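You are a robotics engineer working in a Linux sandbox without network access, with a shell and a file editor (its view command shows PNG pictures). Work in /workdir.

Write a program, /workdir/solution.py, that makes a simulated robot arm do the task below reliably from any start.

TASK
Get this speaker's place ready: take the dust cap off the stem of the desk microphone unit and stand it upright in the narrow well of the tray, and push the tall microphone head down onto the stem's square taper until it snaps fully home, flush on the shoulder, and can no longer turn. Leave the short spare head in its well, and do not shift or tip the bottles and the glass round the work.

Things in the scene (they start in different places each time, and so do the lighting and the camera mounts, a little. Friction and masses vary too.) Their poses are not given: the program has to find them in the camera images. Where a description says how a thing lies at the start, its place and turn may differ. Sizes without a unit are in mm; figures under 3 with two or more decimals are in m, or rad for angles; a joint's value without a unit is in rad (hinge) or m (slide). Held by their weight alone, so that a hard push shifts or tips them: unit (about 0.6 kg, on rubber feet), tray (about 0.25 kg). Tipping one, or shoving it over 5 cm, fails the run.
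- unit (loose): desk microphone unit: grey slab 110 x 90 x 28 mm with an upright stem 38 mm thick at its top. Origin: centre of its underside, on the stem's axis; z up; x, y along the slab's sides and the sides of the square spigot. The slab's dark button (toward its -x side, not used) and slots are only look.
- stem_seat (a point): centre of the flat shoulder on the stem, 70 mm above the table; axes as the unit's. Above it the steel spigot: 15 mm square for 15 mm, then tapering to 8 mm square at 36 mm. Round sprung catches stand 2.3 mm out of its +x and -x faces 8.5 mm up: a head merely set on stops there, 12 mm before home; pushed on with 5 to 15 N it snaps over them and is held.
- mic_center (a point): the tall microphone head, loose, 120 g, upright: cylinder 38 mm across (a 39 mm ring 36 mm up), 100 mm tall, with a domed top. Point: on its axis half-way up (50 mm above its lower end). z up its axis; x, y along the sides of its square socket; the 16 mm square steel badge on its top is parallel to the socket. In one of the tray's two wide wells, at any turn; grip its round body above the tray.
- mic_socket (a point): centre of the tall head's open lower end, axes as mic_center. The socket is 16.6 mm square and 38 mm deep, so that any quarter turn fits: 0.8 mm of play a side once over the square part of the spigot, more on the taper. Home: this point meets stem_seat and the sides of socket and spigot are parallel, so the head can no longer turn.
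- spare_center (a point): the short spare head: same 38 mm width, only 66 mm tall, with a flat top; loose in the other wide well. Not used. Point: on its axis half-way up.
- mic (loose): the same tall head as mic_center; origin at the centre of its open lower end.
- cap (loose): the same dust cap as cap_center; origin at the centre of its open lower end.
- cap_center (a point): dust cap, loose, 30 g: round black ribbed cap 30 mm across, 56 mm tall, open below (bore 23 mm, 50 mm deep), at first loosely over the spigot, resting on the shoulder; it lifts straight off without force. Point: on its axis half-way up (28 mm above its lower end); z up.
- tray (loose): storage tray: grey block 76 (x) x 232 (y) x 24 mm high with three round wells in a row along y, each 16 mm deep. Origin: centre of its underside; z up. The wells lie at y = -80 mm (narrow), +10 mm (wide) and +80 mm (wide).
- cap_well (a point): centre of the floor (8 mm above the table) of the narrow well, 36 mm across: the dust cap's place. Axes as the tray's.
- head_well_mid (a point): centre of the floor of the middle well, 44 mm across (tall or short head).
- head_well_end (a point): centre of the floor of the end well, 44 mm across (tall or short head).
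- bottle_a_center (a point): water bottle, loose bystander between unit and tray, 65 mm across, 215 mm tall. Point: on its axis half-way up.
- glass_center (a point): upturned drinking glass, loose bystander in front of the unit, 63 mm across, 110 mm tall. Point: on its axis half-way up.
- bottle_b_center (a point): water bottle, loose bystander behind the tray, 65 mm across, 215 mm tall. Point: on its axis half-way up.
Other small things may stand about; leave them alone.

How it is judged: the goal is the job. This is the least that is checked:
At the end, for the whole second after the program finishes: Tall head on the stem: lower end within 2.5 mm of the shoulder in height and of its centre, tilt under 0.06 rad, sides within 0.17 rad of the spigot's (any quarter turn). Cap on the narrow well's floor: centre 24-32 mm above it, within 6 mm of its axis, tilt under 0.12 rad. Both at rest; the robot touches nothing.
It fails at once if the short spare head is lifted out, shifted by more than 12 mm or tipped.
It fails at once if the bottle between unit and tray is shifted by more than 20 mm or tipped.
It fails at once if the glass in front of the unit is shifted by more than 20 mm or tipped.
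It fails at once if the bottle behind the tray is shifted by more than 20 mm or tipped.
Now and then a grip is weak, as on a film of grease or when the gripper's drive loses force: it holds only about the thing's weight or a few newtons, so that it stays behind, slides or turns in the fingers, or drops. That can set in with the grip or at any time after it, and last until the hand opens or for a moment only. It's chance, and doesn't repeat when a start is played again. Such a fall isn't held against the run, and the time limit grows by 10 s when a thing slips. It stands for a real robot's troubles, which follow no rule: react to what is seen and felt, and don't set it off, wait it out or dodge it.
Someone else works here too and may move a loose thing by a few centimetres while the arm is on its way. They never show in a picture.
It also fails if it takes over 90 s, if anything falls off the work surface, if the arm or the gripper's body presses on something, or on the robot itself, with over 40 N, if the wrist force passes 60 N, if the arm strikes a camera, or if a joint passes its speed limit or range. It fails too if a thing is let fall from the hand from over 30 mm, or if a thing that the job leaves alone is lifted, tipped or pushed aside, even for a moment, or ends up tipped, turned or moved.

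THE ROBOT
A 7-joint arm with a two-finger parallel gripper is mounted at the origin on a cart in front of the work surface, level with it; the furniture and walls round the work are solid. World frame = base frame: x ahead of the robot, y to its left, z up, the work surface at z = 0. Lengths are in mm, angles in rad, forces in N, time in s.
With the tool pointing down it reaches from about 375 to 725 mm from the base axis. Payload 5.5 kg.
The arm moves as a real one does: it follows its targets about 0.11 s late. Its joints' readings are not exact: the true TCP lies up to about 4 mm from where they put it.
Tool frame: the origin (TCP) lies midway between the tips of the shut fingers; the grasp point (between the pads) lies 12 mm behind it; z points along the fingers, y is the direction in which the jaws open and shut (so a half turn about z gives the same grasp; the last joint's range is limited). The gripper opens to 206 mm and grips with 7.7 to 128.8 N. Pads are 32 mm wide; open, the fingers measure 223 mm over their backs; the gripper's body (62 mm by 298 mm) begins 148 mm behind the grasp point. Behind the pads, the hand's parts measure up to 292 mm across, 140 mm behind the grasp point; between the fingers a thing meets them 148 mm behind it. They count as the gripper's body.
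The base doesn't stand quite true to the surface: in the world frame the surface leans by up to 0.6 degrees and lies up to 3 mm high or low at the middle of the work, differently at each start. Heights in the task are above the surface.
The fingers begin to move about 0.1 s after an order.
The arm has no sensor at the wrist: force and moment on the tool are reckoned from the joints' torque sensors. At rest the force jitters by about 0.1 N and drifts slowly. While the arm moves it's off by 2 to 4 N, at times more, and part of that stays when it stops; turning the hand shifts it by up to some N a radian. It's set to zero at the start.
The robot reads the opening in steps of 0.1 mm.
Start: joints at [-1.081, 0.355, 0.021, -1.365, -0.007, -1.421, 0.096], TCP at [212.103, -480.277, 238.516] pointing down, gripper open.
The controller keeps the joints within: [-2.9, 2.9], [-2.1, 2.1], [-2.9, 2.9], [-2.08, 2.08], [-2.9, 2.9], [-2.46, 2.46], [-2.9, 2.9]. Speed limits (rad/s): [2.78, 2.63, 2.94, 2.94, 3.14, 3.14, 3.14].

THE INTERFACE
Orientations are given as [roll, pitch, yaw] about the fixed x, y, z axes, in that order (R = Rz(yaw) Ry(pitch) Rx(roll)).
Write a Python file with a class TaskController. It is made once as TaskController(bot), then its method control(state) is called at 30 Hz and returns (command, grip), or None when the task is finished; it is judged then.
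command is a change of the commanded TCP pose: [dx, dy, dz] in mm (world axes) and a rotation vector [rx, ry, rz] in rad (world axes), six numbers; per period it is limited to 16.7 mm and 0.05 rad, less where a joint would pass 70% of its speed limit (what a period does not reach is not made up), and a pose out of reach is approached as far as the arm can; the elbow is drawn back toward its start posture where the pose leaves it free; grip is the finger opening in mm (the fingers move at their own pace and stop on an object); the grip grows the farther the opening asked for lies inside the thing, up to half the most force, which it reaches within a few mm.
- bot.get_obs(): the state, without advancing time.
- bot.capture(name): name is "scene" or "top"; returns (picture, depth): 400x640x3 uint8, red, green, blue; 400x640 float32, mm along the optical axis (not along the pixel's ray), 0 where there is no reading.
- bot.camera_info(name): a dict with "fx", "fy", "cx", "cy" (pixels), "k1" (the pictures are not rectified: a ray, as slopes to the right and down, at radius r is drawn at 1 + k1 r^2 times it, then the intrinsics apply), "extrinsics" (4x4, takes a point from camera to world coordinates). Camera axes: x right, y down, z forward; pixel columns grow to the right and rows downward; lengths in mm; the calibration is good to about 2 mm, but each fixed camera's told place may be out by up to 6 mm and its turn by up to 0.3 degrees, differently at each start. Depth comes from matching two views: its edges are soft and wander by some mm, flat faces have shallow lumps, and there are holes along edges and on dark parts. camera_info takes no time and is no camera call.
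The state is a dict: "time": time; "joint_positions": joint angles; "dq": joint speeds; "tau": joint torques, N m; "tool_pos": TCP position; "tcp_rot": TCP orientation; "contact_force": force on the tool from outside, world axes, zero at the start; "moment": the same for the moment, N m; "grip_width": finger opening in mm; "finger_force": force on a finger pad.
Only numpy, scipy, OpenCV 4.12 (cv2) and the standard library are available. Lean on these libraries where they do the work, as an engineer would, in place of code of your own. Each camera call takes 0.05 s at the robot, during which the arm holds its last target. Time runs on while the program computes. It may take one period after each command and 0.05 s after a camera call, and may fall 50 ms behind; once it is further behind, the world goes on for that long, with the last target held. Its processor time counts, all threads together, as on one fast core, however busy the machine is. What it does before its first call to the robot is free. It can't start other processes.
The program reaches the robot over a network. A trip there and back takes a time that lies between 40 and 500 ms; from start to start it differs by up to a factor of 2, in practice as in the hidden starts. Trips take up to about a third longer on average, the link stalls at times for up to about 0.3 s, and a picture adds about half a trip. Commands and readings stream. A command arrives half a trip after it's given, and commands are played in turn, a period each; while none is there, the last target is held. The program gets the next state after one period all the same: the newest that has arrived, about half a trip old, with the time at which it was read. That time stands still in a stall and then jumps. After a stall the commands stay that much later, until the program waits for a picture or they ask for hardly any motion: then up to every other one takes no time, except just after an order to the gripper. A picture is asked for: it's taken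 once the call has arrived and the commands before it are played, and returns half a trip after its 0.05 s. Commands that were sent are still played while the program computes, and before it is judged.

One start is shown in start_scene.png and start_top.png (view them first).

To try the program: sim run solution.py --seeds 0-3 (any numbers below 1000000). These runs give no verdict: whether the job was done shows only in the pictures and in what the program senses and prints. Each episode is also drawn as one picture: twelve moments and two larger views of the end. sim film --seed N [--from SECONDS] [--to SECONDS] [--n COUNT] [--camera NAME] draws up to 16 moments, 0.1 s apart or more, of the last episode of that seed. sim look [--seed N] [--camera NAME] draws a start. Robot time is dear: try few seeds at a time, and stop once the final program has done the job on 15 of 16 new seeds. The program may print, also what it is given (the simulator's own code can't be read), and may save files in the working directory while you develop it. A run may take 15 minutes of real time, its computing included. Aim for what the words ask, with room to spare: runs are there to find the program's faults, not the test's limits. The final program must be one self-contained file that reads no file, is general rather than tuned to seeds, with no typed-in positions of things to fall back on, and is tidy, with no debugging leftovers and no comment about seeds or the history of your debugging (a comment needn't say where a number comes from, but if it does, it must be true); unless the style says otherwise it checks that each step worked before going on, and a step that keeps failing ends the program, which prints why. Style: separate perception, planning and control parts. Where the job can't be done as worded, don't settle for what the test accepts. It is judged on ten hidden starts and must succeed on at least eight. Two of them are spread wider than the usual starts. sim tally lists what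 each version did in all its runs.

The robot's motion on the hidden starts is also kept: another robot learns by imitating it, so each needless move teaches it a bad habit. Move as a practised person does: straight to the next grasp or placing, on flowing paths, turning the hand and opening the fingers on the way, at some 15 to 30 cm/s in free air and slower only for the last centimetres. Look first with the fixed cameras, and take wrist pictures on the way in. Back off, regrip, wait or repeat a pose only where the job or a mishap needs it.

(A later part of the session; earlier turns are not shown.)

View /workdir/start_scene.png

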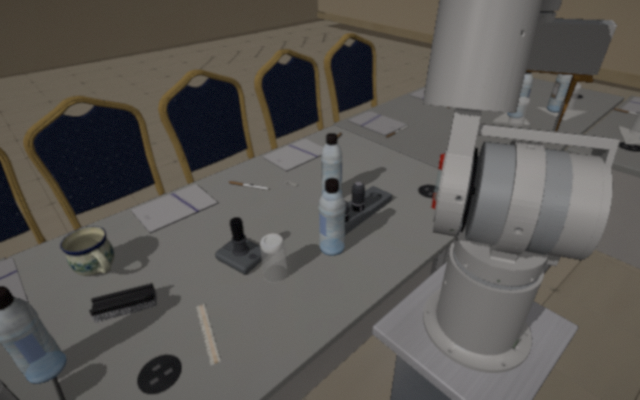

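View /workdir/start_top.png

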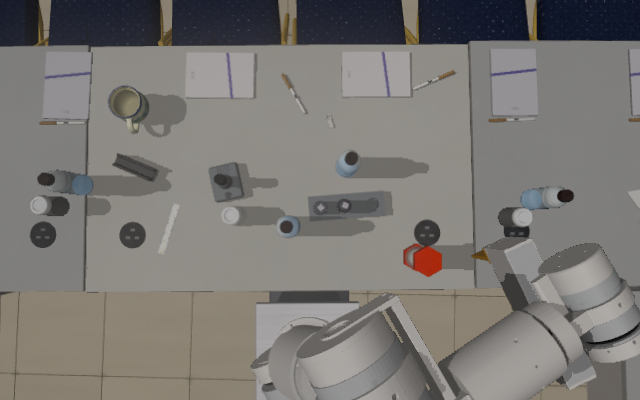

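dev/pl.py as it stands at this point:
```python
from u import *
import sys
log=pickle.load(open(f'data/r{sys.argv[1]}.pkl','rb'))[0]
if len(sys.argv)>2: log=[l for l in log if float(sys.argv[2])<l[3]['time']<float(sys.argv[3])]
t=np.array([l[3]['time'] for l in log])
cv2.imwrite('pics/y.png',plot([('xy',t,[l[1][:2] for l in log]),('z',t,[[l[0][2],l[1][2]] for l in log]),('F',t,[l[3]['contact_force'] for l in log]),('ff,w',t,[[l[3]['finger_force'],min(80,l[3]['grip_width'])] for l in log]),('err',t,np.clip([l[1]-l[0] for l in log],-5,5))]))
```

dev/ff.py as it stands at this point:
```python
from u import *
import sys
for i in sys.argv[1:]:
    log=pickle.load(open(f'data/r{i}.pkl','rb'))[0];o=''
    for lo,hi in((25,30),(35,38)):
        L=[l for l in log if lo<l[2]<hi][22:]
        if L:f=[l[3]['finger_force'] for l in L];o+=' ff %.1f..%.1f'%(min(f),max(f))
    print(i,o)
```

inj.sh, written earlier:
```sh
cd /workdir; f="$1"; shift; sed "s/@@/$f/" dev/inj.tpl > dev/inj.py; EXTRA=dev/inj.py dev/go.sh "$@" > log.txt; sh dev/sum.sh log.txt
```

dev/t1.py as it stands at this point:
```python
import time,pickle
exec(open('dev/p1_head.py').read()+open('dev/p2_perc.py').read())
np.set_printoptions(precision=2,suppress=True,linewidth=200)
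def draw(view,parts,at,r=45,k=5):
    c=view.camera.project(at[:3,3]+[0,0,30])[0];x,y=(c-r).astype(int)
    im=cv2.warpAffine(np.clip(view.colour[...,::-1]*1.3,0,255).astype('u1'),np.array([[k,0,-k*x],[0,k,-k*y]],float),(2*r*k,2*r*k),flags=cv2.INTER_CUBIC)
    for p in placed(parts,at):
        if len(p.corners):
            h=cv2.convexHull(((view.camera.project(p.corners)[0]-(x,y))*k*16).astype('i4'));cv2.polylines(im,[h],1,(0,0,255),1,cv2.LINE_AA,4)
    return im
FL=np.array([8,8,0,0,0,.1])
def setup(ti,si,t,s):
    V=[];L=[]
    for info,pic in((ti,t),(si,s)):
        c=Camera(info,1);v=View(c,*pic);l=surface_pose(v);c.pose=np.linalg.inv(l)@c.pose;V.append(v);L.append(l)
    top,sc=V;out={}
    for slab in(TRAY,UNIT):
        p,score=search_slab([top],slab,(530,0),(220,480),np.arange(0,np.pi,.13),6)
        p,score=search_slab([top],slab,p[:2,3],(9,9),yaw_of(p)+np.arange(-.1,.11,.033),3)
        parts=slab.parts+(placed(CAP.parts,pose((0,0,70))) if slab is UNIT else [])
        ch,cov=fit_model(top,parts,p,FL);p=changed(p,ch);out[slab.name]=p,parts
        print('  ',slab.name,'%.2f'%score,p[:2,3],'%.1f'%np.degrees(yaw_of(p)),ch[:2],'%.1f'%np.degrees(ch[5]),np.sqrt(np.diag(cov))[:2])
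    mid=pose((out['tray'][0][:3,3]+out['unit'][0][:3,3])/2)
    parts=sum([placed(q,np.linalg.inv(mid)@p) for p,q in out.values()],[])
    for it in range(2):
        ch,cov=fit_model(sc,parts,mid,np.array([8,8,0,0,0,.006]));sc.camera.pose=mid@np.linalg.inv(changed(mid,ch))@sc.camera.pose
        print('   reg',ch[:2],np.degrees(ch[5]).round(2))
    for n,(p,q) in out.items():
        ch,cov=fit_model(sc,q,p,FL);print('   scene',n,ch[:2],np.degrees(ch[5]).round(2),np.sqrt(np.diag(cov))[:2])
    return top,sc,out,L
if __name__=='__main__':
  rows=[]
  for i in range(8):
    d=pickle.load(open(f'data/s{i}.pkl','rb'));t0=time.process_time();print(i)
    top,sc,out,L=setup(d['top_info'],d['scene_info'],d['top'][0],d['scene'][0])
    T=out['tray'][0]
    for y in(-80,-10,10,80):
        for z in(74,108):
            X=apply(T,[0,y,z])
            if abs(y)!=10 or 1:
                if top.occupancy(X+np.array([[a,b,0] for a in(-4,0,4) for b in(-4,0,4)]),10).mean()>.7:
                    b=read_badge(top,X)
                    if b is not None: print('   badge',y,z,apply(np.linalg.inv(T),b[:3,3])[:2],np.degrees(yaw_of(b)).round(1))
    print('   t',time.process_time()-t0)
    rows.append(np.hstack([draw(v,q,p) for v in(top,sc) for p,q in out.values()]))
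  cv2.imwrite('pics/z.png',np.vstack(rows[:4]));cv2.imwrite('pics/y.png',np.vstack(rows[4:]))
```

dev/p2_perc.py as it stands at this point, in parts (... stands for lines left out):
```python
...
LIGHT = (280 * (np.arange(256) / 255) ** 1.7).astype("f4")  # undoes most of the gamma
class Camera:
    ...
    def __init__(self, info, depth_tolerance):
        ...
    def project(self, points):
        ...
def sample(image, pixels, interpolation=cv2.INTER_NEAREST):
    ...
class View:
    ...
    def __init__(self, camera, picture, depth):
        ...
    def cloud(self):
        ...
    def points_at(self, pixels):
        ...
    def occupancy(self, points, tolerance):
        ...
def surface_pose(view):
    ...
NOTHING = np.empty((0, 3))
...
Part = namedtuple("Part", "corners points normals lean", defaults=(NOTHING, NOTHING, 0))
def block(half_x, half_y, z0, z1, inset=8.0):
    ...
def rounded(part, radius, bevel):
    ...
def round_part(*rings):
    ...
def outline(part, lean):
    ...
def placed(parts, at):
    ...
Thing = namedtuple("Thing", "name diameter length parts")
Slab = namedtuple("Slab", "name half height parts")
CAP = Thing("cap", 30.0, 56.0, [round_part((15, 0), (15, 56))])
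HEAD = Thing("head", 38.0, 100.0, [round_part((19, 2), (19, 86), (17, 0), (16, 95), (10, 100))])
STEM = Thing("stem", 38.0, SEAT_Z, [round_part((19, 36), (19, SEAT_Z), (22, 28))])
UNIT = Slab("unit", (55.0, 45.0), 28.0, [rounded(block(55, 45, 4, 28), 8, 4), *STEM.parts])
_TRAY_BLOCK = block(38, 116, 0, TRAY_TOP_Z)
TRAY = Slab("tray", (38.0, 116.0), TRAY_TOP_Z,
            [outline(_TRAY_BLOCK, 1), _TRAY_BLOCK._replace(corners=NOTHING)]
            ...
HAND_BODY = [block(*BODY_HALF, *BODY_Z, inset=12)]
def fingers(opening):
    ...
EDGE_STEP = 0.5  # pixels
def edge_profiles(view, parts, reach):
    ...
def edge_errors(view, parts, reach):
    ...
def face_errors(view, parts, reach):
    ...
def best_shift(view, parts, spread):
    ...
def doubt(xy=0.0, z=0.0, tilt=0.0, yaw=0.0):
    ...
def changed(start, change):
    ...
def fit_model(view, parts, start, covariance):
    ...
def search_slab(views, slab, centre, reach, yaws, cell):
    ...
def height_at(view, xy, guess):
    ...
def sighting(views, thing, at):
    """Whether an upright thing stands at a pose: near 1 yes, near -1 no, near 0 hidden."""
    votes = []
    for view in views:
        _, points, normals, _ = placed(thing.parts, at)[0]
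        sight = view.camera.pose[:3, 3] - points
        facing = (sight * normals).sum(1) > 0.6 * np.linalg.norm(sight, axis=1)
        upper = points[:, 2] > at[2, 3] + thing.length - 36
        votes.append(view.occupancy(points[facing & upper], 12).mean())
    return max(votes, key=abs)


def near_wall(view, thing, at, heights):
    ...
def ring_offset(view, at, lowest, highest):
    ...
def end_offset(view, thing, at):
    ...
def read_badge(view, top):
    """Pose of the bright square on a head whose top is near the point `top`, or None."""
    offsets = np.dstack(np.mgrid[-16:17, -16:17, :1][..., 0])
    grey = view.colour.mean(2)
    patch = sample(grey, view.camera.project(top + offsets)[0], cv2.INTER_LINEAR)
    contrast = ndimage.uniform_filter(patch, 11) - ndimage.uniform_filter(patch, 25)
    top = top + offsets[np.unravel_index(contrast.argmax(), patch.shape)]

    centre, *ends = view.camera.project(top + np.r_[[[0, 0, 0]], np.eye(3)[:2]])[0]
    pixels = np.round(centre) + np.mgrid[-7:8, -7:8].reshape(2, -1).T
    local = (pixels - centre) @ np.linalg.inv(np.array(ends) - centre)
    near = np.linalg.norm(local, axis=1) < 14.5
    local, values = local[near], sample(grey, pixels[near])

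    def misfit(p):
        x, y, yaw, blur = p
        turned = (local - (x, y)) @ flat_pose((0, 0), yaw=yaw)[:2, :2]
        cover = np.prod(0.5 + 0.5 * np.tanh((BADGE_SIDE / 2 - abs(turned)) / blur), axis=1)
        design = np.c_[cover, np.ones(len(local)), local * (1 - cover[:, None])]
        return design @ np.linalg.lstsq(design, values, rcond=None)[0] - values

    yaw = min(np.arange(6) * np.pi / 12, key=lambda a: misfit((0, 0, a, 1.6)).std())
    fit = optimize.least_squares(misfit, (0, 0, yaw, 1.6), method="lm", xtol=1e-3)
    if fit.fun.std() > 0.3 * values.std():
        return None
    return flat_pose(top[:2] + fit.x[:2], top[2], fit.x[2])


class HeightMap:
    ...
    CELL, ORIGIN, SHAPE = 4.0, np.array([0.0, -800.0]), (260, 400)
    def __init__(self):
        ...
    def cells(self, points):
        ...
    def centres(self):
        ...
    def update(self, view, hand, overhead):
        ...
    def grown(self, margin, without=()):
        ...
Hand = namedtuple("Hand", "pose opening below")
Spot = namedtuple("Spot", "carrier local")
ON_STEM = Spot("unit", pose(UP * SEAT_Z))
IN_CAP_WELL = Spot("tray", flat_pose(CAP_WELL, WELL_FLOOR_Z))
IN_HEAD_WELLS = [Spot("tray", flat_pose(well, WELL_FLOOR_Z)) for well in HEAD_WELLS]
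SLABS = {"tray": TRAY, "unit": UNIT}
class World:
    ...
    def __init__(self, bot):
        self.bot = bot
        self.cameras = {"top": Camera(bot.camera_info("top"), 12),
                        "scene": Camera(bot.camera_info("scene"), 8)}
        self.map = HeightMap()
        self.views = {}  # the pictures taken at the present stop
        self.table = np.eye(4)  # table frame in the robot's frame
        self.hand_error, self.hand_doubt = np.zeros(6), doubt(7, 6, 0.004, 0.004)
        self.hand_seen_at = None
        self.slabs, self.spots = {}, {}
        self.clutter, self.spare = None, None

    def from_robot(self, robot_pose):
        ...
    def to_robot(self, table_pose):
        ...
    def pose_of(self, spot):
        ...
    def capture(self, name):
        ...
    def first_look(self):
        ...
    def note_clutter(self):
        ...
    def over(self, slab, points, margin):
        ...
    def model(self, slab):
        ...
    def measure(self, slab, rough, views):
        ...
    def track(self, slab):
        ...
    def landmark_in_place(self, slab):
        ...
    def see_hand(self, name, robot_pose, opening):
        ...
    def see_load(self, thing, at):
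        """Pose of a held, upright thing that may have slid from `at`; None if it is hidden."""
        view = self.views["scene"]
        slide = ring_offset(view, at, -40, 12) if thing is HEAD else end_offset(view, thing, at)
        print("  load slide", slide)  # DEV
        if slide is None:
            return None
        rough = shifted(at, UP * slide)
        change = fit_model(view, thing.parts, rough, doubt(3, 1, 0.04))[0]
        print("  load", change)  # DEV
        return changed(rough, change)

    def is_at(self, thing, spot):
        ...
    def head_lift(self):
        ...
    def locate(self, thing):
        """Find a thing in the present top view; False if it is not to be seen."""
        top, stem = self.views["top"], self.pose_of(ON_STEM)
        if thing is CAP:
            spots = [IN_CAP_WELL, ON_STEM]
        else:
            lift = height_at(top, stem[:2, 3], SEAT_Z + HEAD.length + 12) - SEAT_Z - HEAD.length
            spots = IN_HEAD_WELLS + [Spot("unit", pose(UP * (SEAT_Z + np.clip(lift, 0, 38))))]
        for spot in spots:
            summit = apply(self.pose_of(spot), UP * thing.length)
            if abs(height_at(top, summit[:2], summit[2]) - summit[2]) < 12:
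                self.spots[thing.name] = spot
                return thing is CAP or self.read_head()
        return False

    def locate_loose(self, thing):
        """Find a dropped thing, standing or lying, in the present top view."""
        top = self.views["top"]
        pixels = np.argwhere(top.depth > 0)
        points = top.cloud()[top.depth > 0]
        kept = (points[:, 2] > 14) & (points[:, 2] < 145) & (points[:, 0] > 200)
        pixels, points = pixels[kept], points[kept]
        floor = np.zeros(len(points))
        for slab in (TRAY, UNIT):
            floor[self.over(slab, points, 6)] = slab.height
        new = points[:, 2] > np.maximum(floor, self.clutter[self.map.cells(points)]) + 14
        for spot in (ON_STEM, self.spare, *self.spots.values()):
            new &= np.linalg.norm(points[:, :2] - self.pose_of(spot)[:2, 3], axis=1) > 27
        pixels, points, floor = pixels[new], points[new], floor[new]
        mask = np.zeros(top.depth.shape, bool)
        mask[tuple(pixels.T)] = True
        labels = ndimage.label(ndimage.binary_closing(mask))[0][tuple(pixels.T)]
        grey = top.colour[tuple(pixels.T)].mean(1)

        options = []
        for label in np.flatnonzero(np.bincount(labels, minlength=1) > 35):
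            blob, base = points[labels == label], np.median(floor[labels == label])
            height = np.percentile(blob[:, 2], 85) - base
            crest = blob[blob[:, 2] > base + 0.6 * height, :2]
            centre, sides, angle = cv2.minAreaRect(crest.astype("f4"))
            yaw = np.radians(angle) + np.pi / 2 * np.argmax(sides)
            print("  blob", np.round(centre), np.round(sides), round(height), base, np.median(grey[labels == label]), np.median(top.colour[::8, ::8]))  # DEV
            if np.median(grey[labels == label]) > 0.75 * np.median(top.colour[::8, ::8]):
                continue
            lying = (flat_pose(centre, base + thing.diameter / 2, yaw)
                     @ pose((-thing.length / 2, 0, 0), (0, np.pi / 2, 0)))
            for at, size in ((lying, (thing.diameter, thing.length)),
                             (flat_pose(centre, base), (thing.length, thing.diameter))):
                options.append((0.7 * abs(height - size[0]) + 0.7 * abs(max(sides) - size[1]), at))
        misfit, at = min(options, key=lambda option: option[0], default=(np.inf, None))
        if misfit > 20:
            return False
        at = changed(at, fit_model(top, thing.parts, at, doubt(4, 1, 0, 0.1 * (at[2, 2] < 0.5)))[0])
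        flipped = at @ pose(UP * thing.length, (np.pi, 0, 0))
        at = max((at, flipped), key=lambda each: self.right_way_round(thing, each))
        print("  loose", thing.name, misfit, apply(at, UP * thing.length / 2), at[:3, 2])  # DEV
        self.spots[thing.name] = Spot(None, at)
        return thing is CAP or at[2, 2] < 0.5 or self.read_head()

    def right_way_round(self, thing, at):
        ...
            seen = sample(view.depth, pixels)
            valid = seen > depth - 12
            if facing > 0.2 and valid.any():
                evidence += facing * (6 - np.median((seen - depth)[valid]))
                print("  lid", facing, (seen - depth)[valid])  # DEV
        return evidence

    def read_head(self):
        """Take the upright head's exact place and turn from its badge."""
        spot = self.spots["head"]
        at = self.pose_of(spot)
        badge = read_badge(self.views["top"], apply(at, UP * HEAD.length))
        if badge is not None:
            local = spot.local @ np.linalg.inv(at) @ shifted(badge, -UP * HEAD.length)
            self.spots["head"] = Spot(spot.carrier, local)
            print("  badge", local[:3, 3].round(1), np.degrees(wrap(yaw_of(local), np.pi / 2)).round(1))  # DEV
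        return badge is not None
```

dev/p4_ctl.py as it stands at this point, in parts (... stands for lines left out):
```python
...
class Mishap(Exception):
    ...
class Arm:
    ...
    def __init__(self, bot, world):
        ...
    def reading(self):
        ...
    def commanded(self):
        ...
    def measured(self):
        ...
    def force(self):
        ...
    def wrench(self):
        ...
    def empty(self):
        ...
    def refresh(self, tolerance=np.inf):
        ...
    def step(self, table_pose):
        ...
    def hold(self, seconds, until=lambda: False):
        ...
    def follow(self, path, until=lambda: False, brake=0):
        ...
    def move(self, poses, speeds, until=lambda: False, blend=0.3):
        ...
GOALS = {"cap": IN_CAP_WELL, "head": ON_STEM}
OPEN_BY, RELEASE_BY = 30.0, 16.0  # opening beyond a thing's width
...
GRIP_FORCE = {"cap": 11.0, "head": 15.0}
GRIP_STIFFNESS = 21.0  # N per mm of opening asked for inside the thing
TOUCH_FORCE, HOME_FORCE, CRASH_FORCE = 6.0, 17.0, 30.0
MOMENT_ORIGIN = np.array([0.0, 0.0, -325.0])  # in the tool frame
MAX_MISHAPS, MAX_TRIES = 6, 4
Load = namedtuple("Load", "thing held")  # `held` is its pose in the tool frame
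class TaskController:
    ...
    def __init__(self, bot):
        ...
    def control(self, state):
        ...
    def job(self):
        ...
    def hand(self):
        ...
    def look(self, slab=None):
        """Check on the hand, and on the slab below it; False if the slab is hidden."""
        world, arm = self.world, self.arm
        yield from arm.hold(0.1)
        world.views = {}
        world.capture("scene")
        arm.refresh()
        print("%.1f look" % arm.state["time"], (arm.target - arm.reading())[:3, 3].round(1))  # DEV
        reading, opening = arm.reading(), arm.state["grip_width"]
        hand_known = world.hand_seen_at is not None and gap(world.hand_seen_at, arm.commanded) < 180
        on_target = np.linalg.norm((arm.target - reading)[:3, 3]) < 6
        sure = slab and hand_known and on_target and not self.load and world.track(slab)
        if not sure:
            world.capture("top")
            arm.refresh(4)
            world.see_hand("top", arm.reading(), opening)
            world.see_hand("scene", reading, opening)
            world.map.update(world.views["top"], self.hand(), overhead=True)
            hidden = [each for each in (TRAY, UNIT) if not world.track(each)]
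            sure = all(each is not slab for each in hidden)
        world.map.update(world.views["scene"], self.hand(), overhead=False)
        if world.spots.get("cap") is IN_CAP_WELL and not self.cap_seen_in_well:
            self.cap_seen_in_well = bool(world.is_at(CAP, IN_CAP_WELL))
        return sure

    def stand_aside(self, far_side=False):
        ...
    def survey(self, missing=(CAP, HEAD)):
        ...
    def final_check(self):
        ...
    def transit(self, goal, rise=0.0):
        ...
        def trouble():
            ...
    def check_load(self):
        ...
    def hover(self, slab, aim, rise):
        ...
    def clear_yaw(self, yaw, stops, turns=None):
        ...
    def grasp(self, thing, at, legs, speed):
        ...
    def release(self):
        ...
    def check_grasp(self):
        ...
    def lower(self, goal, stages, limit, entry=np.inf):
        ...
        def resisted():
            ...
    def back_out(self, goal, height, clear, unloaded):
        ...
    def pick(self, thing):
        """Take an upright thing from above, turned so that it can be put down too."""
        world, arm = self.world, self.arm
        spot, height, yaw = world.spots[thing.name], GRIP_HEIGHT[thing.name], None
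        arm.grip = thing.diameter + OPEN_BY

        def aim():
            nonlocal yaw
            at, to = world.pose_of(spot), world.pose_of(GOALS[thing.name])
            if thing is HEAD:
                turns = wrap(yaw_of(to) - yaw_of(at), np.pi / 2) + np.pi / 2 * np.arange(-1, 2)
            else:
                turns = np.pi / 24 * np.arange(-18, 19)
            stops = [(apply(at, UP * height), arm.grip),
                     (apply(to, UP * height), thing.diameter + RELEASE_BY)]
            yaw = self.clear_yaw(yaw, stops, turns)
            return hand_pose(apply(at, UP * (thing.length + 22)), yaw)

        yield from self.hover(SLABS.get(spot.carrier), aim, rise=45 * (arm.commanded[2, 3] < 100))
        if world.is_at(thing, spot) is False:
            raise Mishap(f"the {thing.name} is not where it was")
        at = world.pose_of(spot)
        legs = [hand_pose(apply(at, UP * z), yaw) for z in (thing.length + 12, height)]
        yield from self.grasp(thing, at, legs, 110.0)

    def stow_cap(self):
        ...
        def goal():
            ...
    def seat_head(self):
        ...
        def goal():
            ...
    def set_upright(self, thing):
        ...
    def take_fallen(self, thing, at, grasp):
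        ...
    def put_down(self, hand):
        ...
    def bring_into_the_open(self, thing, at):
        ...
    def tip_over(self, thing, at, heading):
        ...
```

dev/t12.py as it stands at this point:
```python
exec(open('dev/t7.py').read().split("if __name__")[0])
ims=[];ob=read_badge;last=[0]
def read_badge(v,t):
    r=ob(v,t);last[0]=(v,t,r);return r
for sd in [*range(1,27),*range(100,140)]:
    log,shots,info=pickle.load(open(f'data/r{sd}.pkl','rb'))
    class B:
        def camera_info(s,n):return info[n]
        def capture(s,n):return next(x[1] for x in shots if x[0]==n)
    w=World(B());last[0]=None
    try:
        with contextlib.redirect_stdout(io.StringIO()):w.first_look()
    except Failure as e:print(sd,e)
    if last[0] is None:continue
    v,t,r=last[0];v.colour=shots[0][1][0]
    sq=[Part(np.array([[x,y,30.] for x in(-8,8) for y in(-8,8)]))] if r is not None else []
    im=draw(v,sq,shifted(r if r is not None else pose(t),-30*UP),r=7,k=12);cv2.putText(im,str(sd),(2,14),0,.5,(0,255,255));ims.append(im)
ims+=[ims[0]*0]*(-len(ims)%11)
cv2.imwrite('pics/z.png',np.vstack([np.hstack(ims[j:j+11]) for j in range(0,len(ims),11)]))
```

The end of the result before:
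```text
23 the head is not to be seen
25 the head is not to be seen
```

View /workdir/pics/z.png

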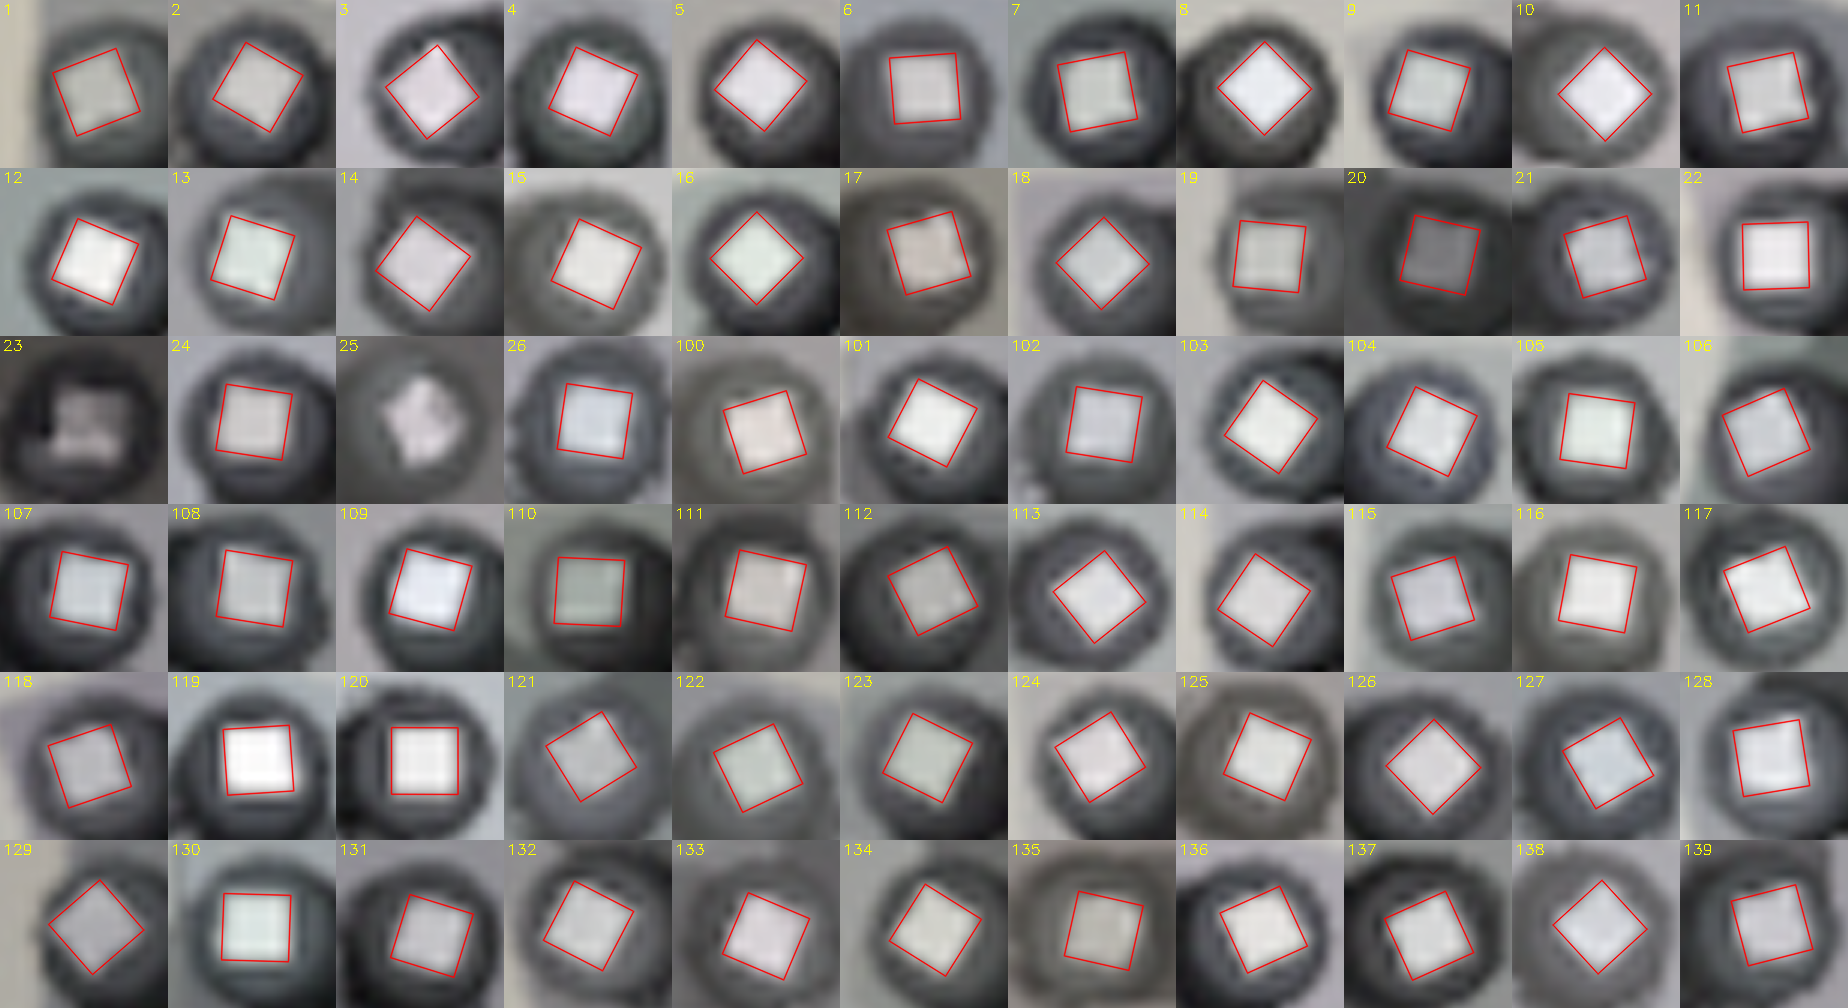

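```bash
cd /workdir; python3 - <<'E'
s=open('dev/p2_perc.py').read()
def rep(a,b):
    global s
    assert a in s,a
    s=s.replace(a,b)
rep('''"""Pose of the bright square on a head whose top is near the point `top`, or None."""''','''"""Pose of the bright square on a head whose top is near a point, and its misfit."""''')
rep("design = np.c_[cover, np.ones(len(local)), local * (1 - cover[:, None])]","design = np.c_[shading, shading * cover[:, None]]")
rep("    local, values = local[near], sample(grey, pixels[near])\n","    local, values = local[near], np.sqrt(sample(grey, pixels[near]))\n    shading = np.c_[np.ones(len(local)), local]\n")
rep('''    if fit.fun.std() > 0.3 * values.std():
        return None
    return flat_pose(top[:2] + fit.x[:2], top[2], fit.x[2])''','''    return flat_pose(top[:2] + fit.x[:2], top[2], fit.x[2]), fit.fun.std() / values.std()''')
a=s.index('    def read_head');s=s[:a]+'''    def read_head(self):
        """Take the upright head's exact place and turn from its badge.

        A reading spoilt by a shadow gives way to a later, clearer one.
        """
        top, spot = self.views["top"], self.spots["head"]
        at = self.pose_of(spot)
        summit = apply(at, UP * HEAD.length)
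        if abs(height_at(top, summit[:2], summit[2]) - summit[2]) > 15:
            return
        badge, misfit = read_badge(top, summit)
        local = spot.local @ np.linalg.inv(at) @ shifted(badge, -UP * HEAD.length)
        print("  badge", local[:3, 3].round(1), np.degrees(wrap(yaw_of(local), np.pi / 2)).round(1), round(misfit, 2))  # DEV
        if misfit < max(self.badge_misfit, 0.2):
            self.spots["head"], self.badge_misfit = Spot(spot.carrier, local), misfit

    def found(self, thing, spot):
        self.spots[thing.name] = spot
        if thing is HEAD and spot.local[2, 2] > 0.5:
            self.badge_misfit = np.inf
            self.read_head()
        return True


'''
rep('''                self.spots[thing.name] = spot
                return thing is CAP or self.read_head()''','''                return self.found(thing, spot)''')
rep('''        self.spots[thing.name] = Spot(None, at)
        return thing is CAP or at[2, 2] < 0.5 or self.read_head()''','''        return self.found(thing, Spot(None, at))''')
rep("        self.clutter, self.spare = None, None\n","        self.clutter, self.spare, self.badge_misfit = None, None, np.inf\n")
rep('''        view = self.views["scene"]
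        slide =''','''        view = self.views.get("scene")
        if view is None:
            return None
        slide =''')
rep("        votes.append(view.occupancy(points[facing & upper], 12).mean())","        votes.append(view.occupancy(points[facing & upper], 12).sum() / max(sum(facing & upper), 1))")
open('dev/p2_perc.py','w').write(s)
s=open('dev/p4_ctl.py').read()
rep('''            sure = all(each is not slab for each in hidden)
''','''            sure = all(each is not slab for each in hidden)
            if "head" in world.spots and world.spots["head"].carrier == "tray":
                world.read_head()
''')
rep('''        if world.spots.get("cap") is IN_CAP_WELL and not self.cap_seen_in_well:
            self.cap_seen_in_well = bool(world.is_at(CAP, IN_CAP_WELL))
''','''        if world.spots.get("cap") is IN_CAP_WELL and not self.cap_seen_in_well:
            self.cap_seen_in_well = world.is_at(CAP, IN_CAP_WELL)
            if self.cap_seen_in_well is False and sure and not self.load:
                raise Mishap("the cap is not standing in its well")
''')
rep('''        spot, height, yaw = world.spots[thing.name], GRIP_HEIGHT[thing.name], None
''','''        height, yaw = GRIP_HEIGHT[thing.name], None
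''')
rep("at, to = world.pose_of(spot), world.pose_of(GOALS[thing.name])","at, to = world.pose_of(world.spots[thing.name]), world.pose_of(GOALS[thing.name])")
rep('''        yield from self.hover(SLABS.get(spot.carrier), aim, rise=45 * (arm.commanded[2, 3] < 100))
''','''        slab = SLABS.get(world.spots[thing.name].carrier)
        yield from self.hover(slab, aim, rise=45 * (arm.commanded[2, 3] < 100))
        spot = world.spots[thing.name]
''')
open('dev/p4_ctl.py','w').write(s)
E
sed -i 's/r=ob(v,t);last\[0\]=(v,t,r);return r/r=ob(v,t);last[0]=(v,t,r[0]);M.append(round(float(r[1]),2));return r/; s/^ims=\[\];ob/M=[];ims=[];ob/' dev/t12.py; echo 'print(M)' >> dev/t12.py; python3 dev/t12.py
bash dev/inj.sh "{'cap':('off',4.5,-3),'head':('off',-4,6.5)}" 23;  bash dev/inj.sh "{'cap':('open',0,0.8,1.2),'head':('open',5.5,19,0.72)}" 24;  bash dev/inj.sh "{'cap':('open',1.5,1.8,2)}" 25; bash dev/inj.sh "{'head':('open',1.2,1.5,2)}" 26
```

View /workdir/pics/z.png

```text
[0.17, 0.16, 0.24, 0.15, 0.15, 0.14, 0.19, 0.12, 0.19, 0.1, 0.23, 0.14, 0.19, 0.2, 0.13, 0.12, 0.17, 0.09, 0.25, 0.2, 0.19, 0.18, 0.28, 0.18, 0.31, 0.18, 0.16, 0.14, 0.15, 0.13, 0.17, 0.17, 0.2, 0.15, 0.21, 0.18, 0.19, 0.2, 0.14, 0.14, 0.13, 0.19, 0.16, 0.21, 0.2, 0.17, 0.12, 0.22, 0.13, 0.16, 0.19, 0.13, 0.16, 0.19, 0.22, 0.21, 0.15, 0.14, 0.2, 0.15, 0.16, 0.19, 0.18, 0.15, 0.15, 0.2]
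seed 23: stopped at 55.24 s: the arm or the gripper's body pressed on something with over 40 N (55.24 s, 1.26 s of it while the program computed)
  {'wrist_N': 47.09, 'joint_speed': 0.74}
      load slide 2.0
    12.0  resisted at 16.1 [-4.77  2.85 22.1 ]
    the cap has met the rim of the well
      contact [ 24.86 -16.58   0.  ] [-5.14 -0.88 33.62]
      load slide None
    15.2  resisted at 16.8 [0.76 2.5  7.67]
    15.4 s: the cap has slipped out of the fingers
      blob [ 341. -248.] [35. 25.] 38 0.0 3.803058 81.0734
      lid 0.9846657221325238 [18.08 21.55 34.04 26.83 34.37 40.86 33.73 44.82 49.25]
      lid 0.5567083962589519 [17.96 18.93 16.93 16.76 18.16 15.18 14.7  14.31 16.01]
      loose cap 16.114093780517578 [ 338.74 -246.35   27.98] [ 0. -0. -1.]
      fetch [ 338.74 -246.35   27.98] [ 348.35 -358.68   28.  ] 0.7707963267948965 0.0
    23.7 s: the fingers have not closed on the cap
      blob [ 337. -252.] [18. 35.] 39 0.0 3.3456874 81.0734
      lid 0.9844441741149946 [10.11 15.05 17.14 21.42 28.61 38.58 31.24 38.26 47.22]
      lid 0.5558808201324812 [14.75 16.24 17.49 12.79 14.24]
      loose cap 15.461216354370116 [ 339.44 -248.44   27.96] [-0. -0. -1.]
      fetch [ 339.44 -248.44   27.96] [ 348.35 -358.68   28.  ] 0.7707963267948965 0.0
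    31.9 s: the fingers have not closed on the cap
      blob [ 343. -251.] [33. 31.] 38 0.0 4.13352 81.0734
      lid 0.984337523949572 [24.38 31.51 36.32 29.75 36.46 47.81 40.27 43.28 44.81]
      lid 0.5550564049906166 [10.16 10.32 12.56  9.6   9.11 10.81 10.56  9.29  7.57]
      loose cap 14.66370277404785 [ 341.13 -249.83   27.99] [ 0. -0. -1.]
      fetch [ 341.13 -249.83   27.99] [ 348.35 -358.68   28.  ] 0.7707963267948965 0.0
    40.1 s: the fingers have not closed on the cap
      blob [ 344. -255.] [38. 28.] 38 0.0 5.2844996 81.0734
      lid 0.7027381558237683 [25.75 24.78 19.1  24.02 19.43 14.2  13.41 16.42 18.47]
      loose cap 17.90390510559082 [ 341.42 -255.79   14.93] [ 0.03 -1.    0.  ]
      fetch [ 341.42 -255.79    5.93] [ 348.35 -358.68    6.  ] -2.3707963267948964 -0.8274696120103162
seed 24: ran (34.81 s, 0.34 s of it while the program computed)
  {'wrist_N': 25.12, 'joint_speed': 0.23}
    7.6 s: the cap has slipped out of the fingers
      load slide 0.0
      load slide 0.0
    31.7  resisted at 1.2 [-3.21  2.43 19.3 ]
      lift -1.0 True
    done: the cap is in its well and the head is home
seed 25: stopped at 18.65 s: the arm or the gripper's body pressed on something with over 40 N (gripper body/arm wrist3 on bottle_a_c2) (18.65 s, 0.3 s of it while the program computed)
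  {'wrist_N': 48.79, 'joint_speed': 0.3}
    8.7 s: the cap has slipped out of the fingers
      blob [ 585. -131.] [29. 53.] 32 0.0 21.38908 101.03164
      loose cap 3.4250690460205075 [ 582.75 -129.8    15.07] [-0.25  0.97  0.  ]
      fetch [ 582.75 -129.8     6.07] [618.02 -49.55   6.  ] 1.490796326794896 -0.3356395502094651
seed 26: ran (22.21 s, 0.45 s of it while the program computed)
  {'wrist_N': 3.19, 'joint_speed': 0.24}
      load slide 0.0
    17.8 s: the head has slipped out of the fingers
      blob [552. 432.] [96. 38.] 38 0.0 24.063457 92.59499
      loose head 3.3779411315917964 [551.96 433.13  18.95] [-0.94 -0.35  0.  ]
    giving up: the head has fallen where the hand has no room
```

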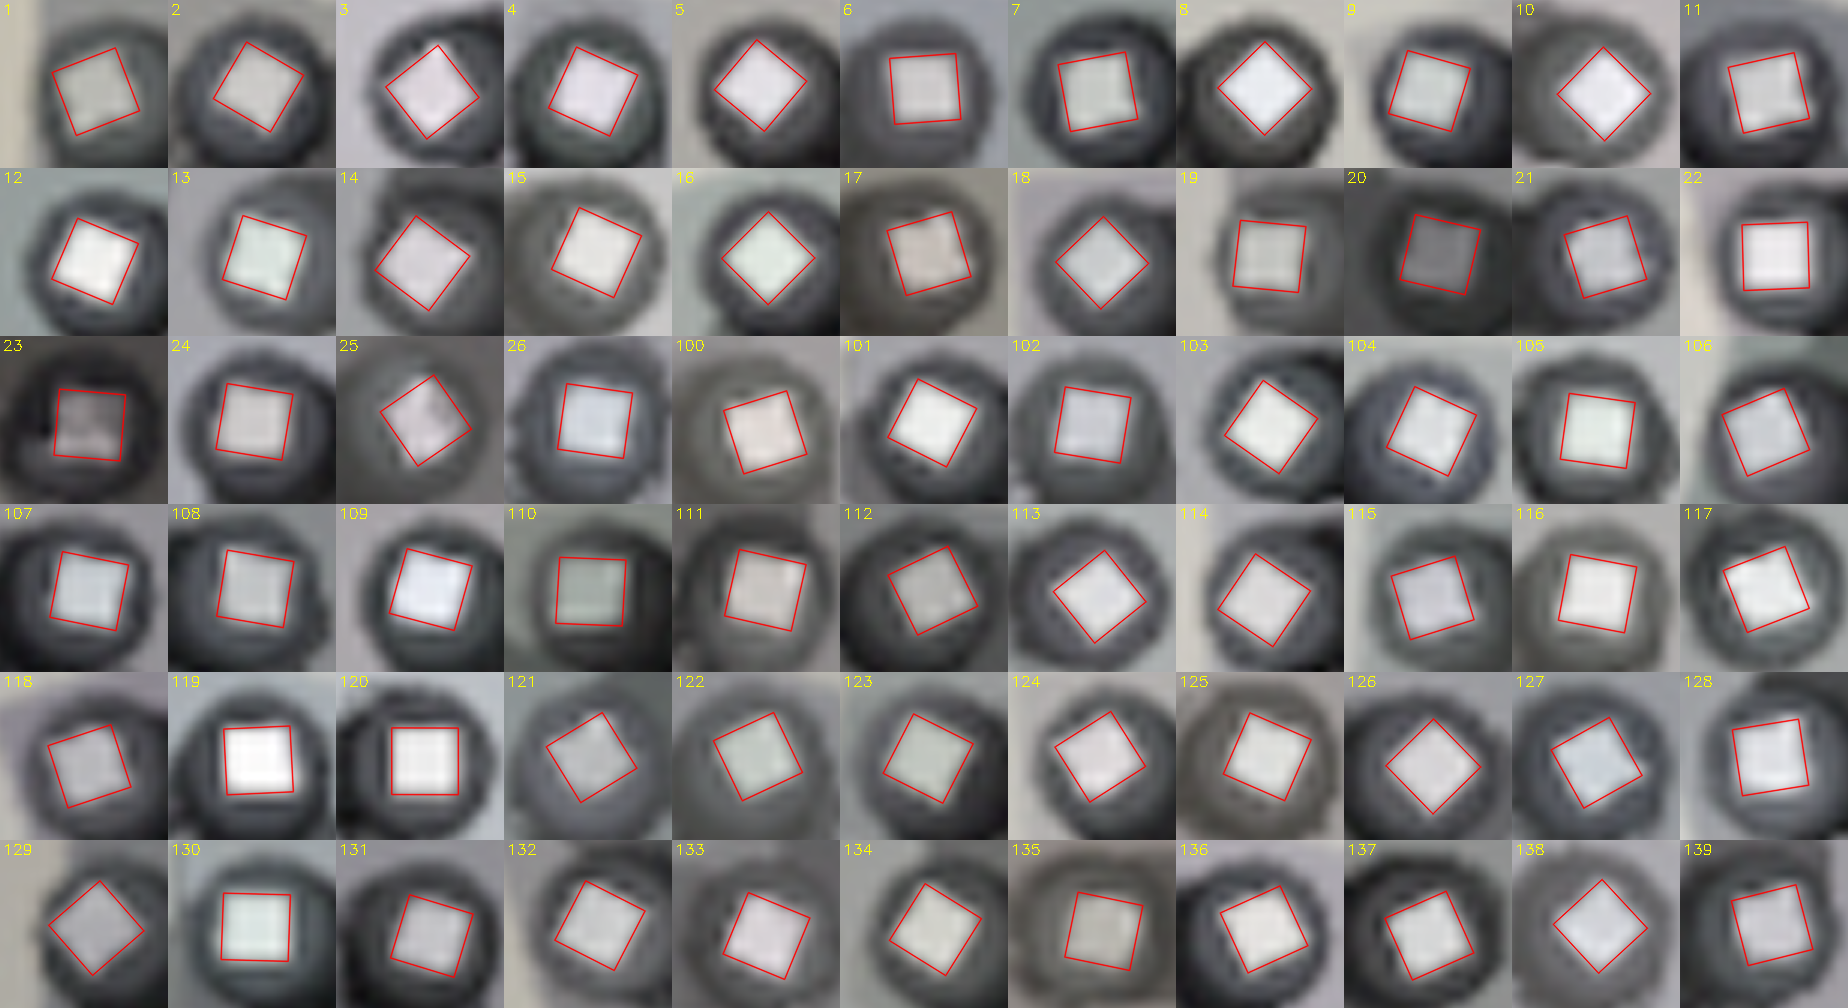

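```bash
cd /workdir; sim film --seed 23 --from 11.5 --to 16.5 --n 12; sim film --seed 25 --from 8 --to 18.6 --n 12; python3 dev/pl.py 23 9 18;  python3 dev/ff.py 24; ls -t pics | head -5
```

View /workdir/pics/y.png

```text
picture: /workdir/pics/part_0_23.png
picture: /workdir/pics/part_1_25.png
24  ff 0.0..12.2 ff 10.2..16.0
part_1_25.png
part_0_23.png
film_88_26.png
film_87_25.png
film_86_24.png
Traceback (most recent call last):
  File "/workdir/dev/pl.py", line 6, in <module>
    cv2.imwrite('pics/y.png',plot([('xy',t,[l[1][:2] for l in log]),('z',t,[[l[0][2],l[1][2]] for l in log]),('F',t,[l[3]['contact_force'] for l in log]),('ff,w',t,[[l[3]['finger_force'],min(80,l[3]['grip_width'])] for l in log]),('err',t,np.clip([l[1]-l[0] for l in log],-5,5))]))
                             ~~~~^^^^^^^^^^^^^^^^^^^^^^^^^^^^^^^^^^^^^^^^^^^^^^^^^^^^^^^^^^^^^^^^^^^^^^^^^^^^^^^^^^^^^^^^^^^^^^^^^^^^^^^^^^^^^^^^^^^^^^^^^^^^^^^^^^^^^^^^^^^^^^^^^^^^^^^^^^^^^^^^^^^^^^^^^^^^^^^^^^^^^^^^^^^^^^^^^^^^^^^^^^^^^^^^^^^^^^^^^^^^^^^^^^^^^^^^^^^^^^^^^^^^^^^
  File "/workdir/dev/u.py", line 14, in plot
    Y=np.asarray(Y,float).reshape(len(t),-1);im=np.full((H,W,3),255,'u1');lo,hi=Y.min(),Y.max()+1e-9
ValueError: cannot reshape array of size 0 into shape (0,newaxis)
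```

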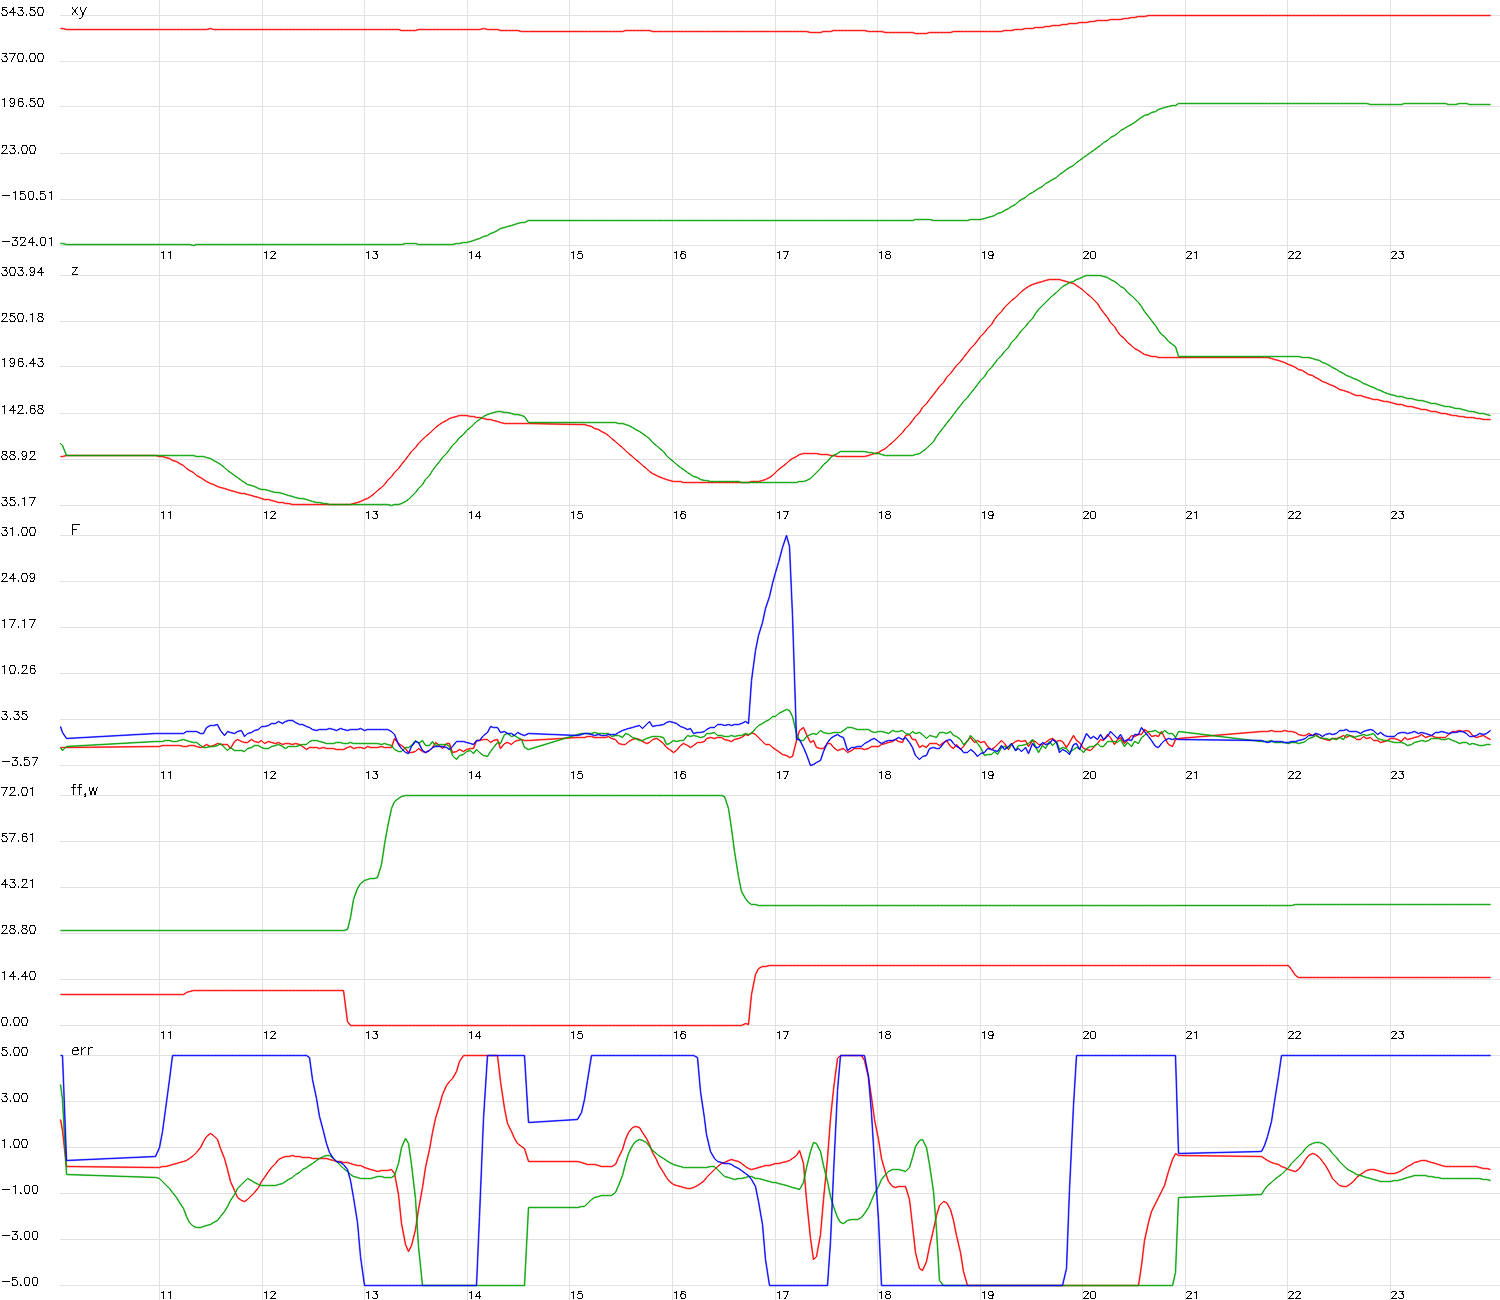

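View /workdir/pics/part_0_23.png

View /workdir/pics/part_1_25.png

View /workdir/pics/film_88_26.png

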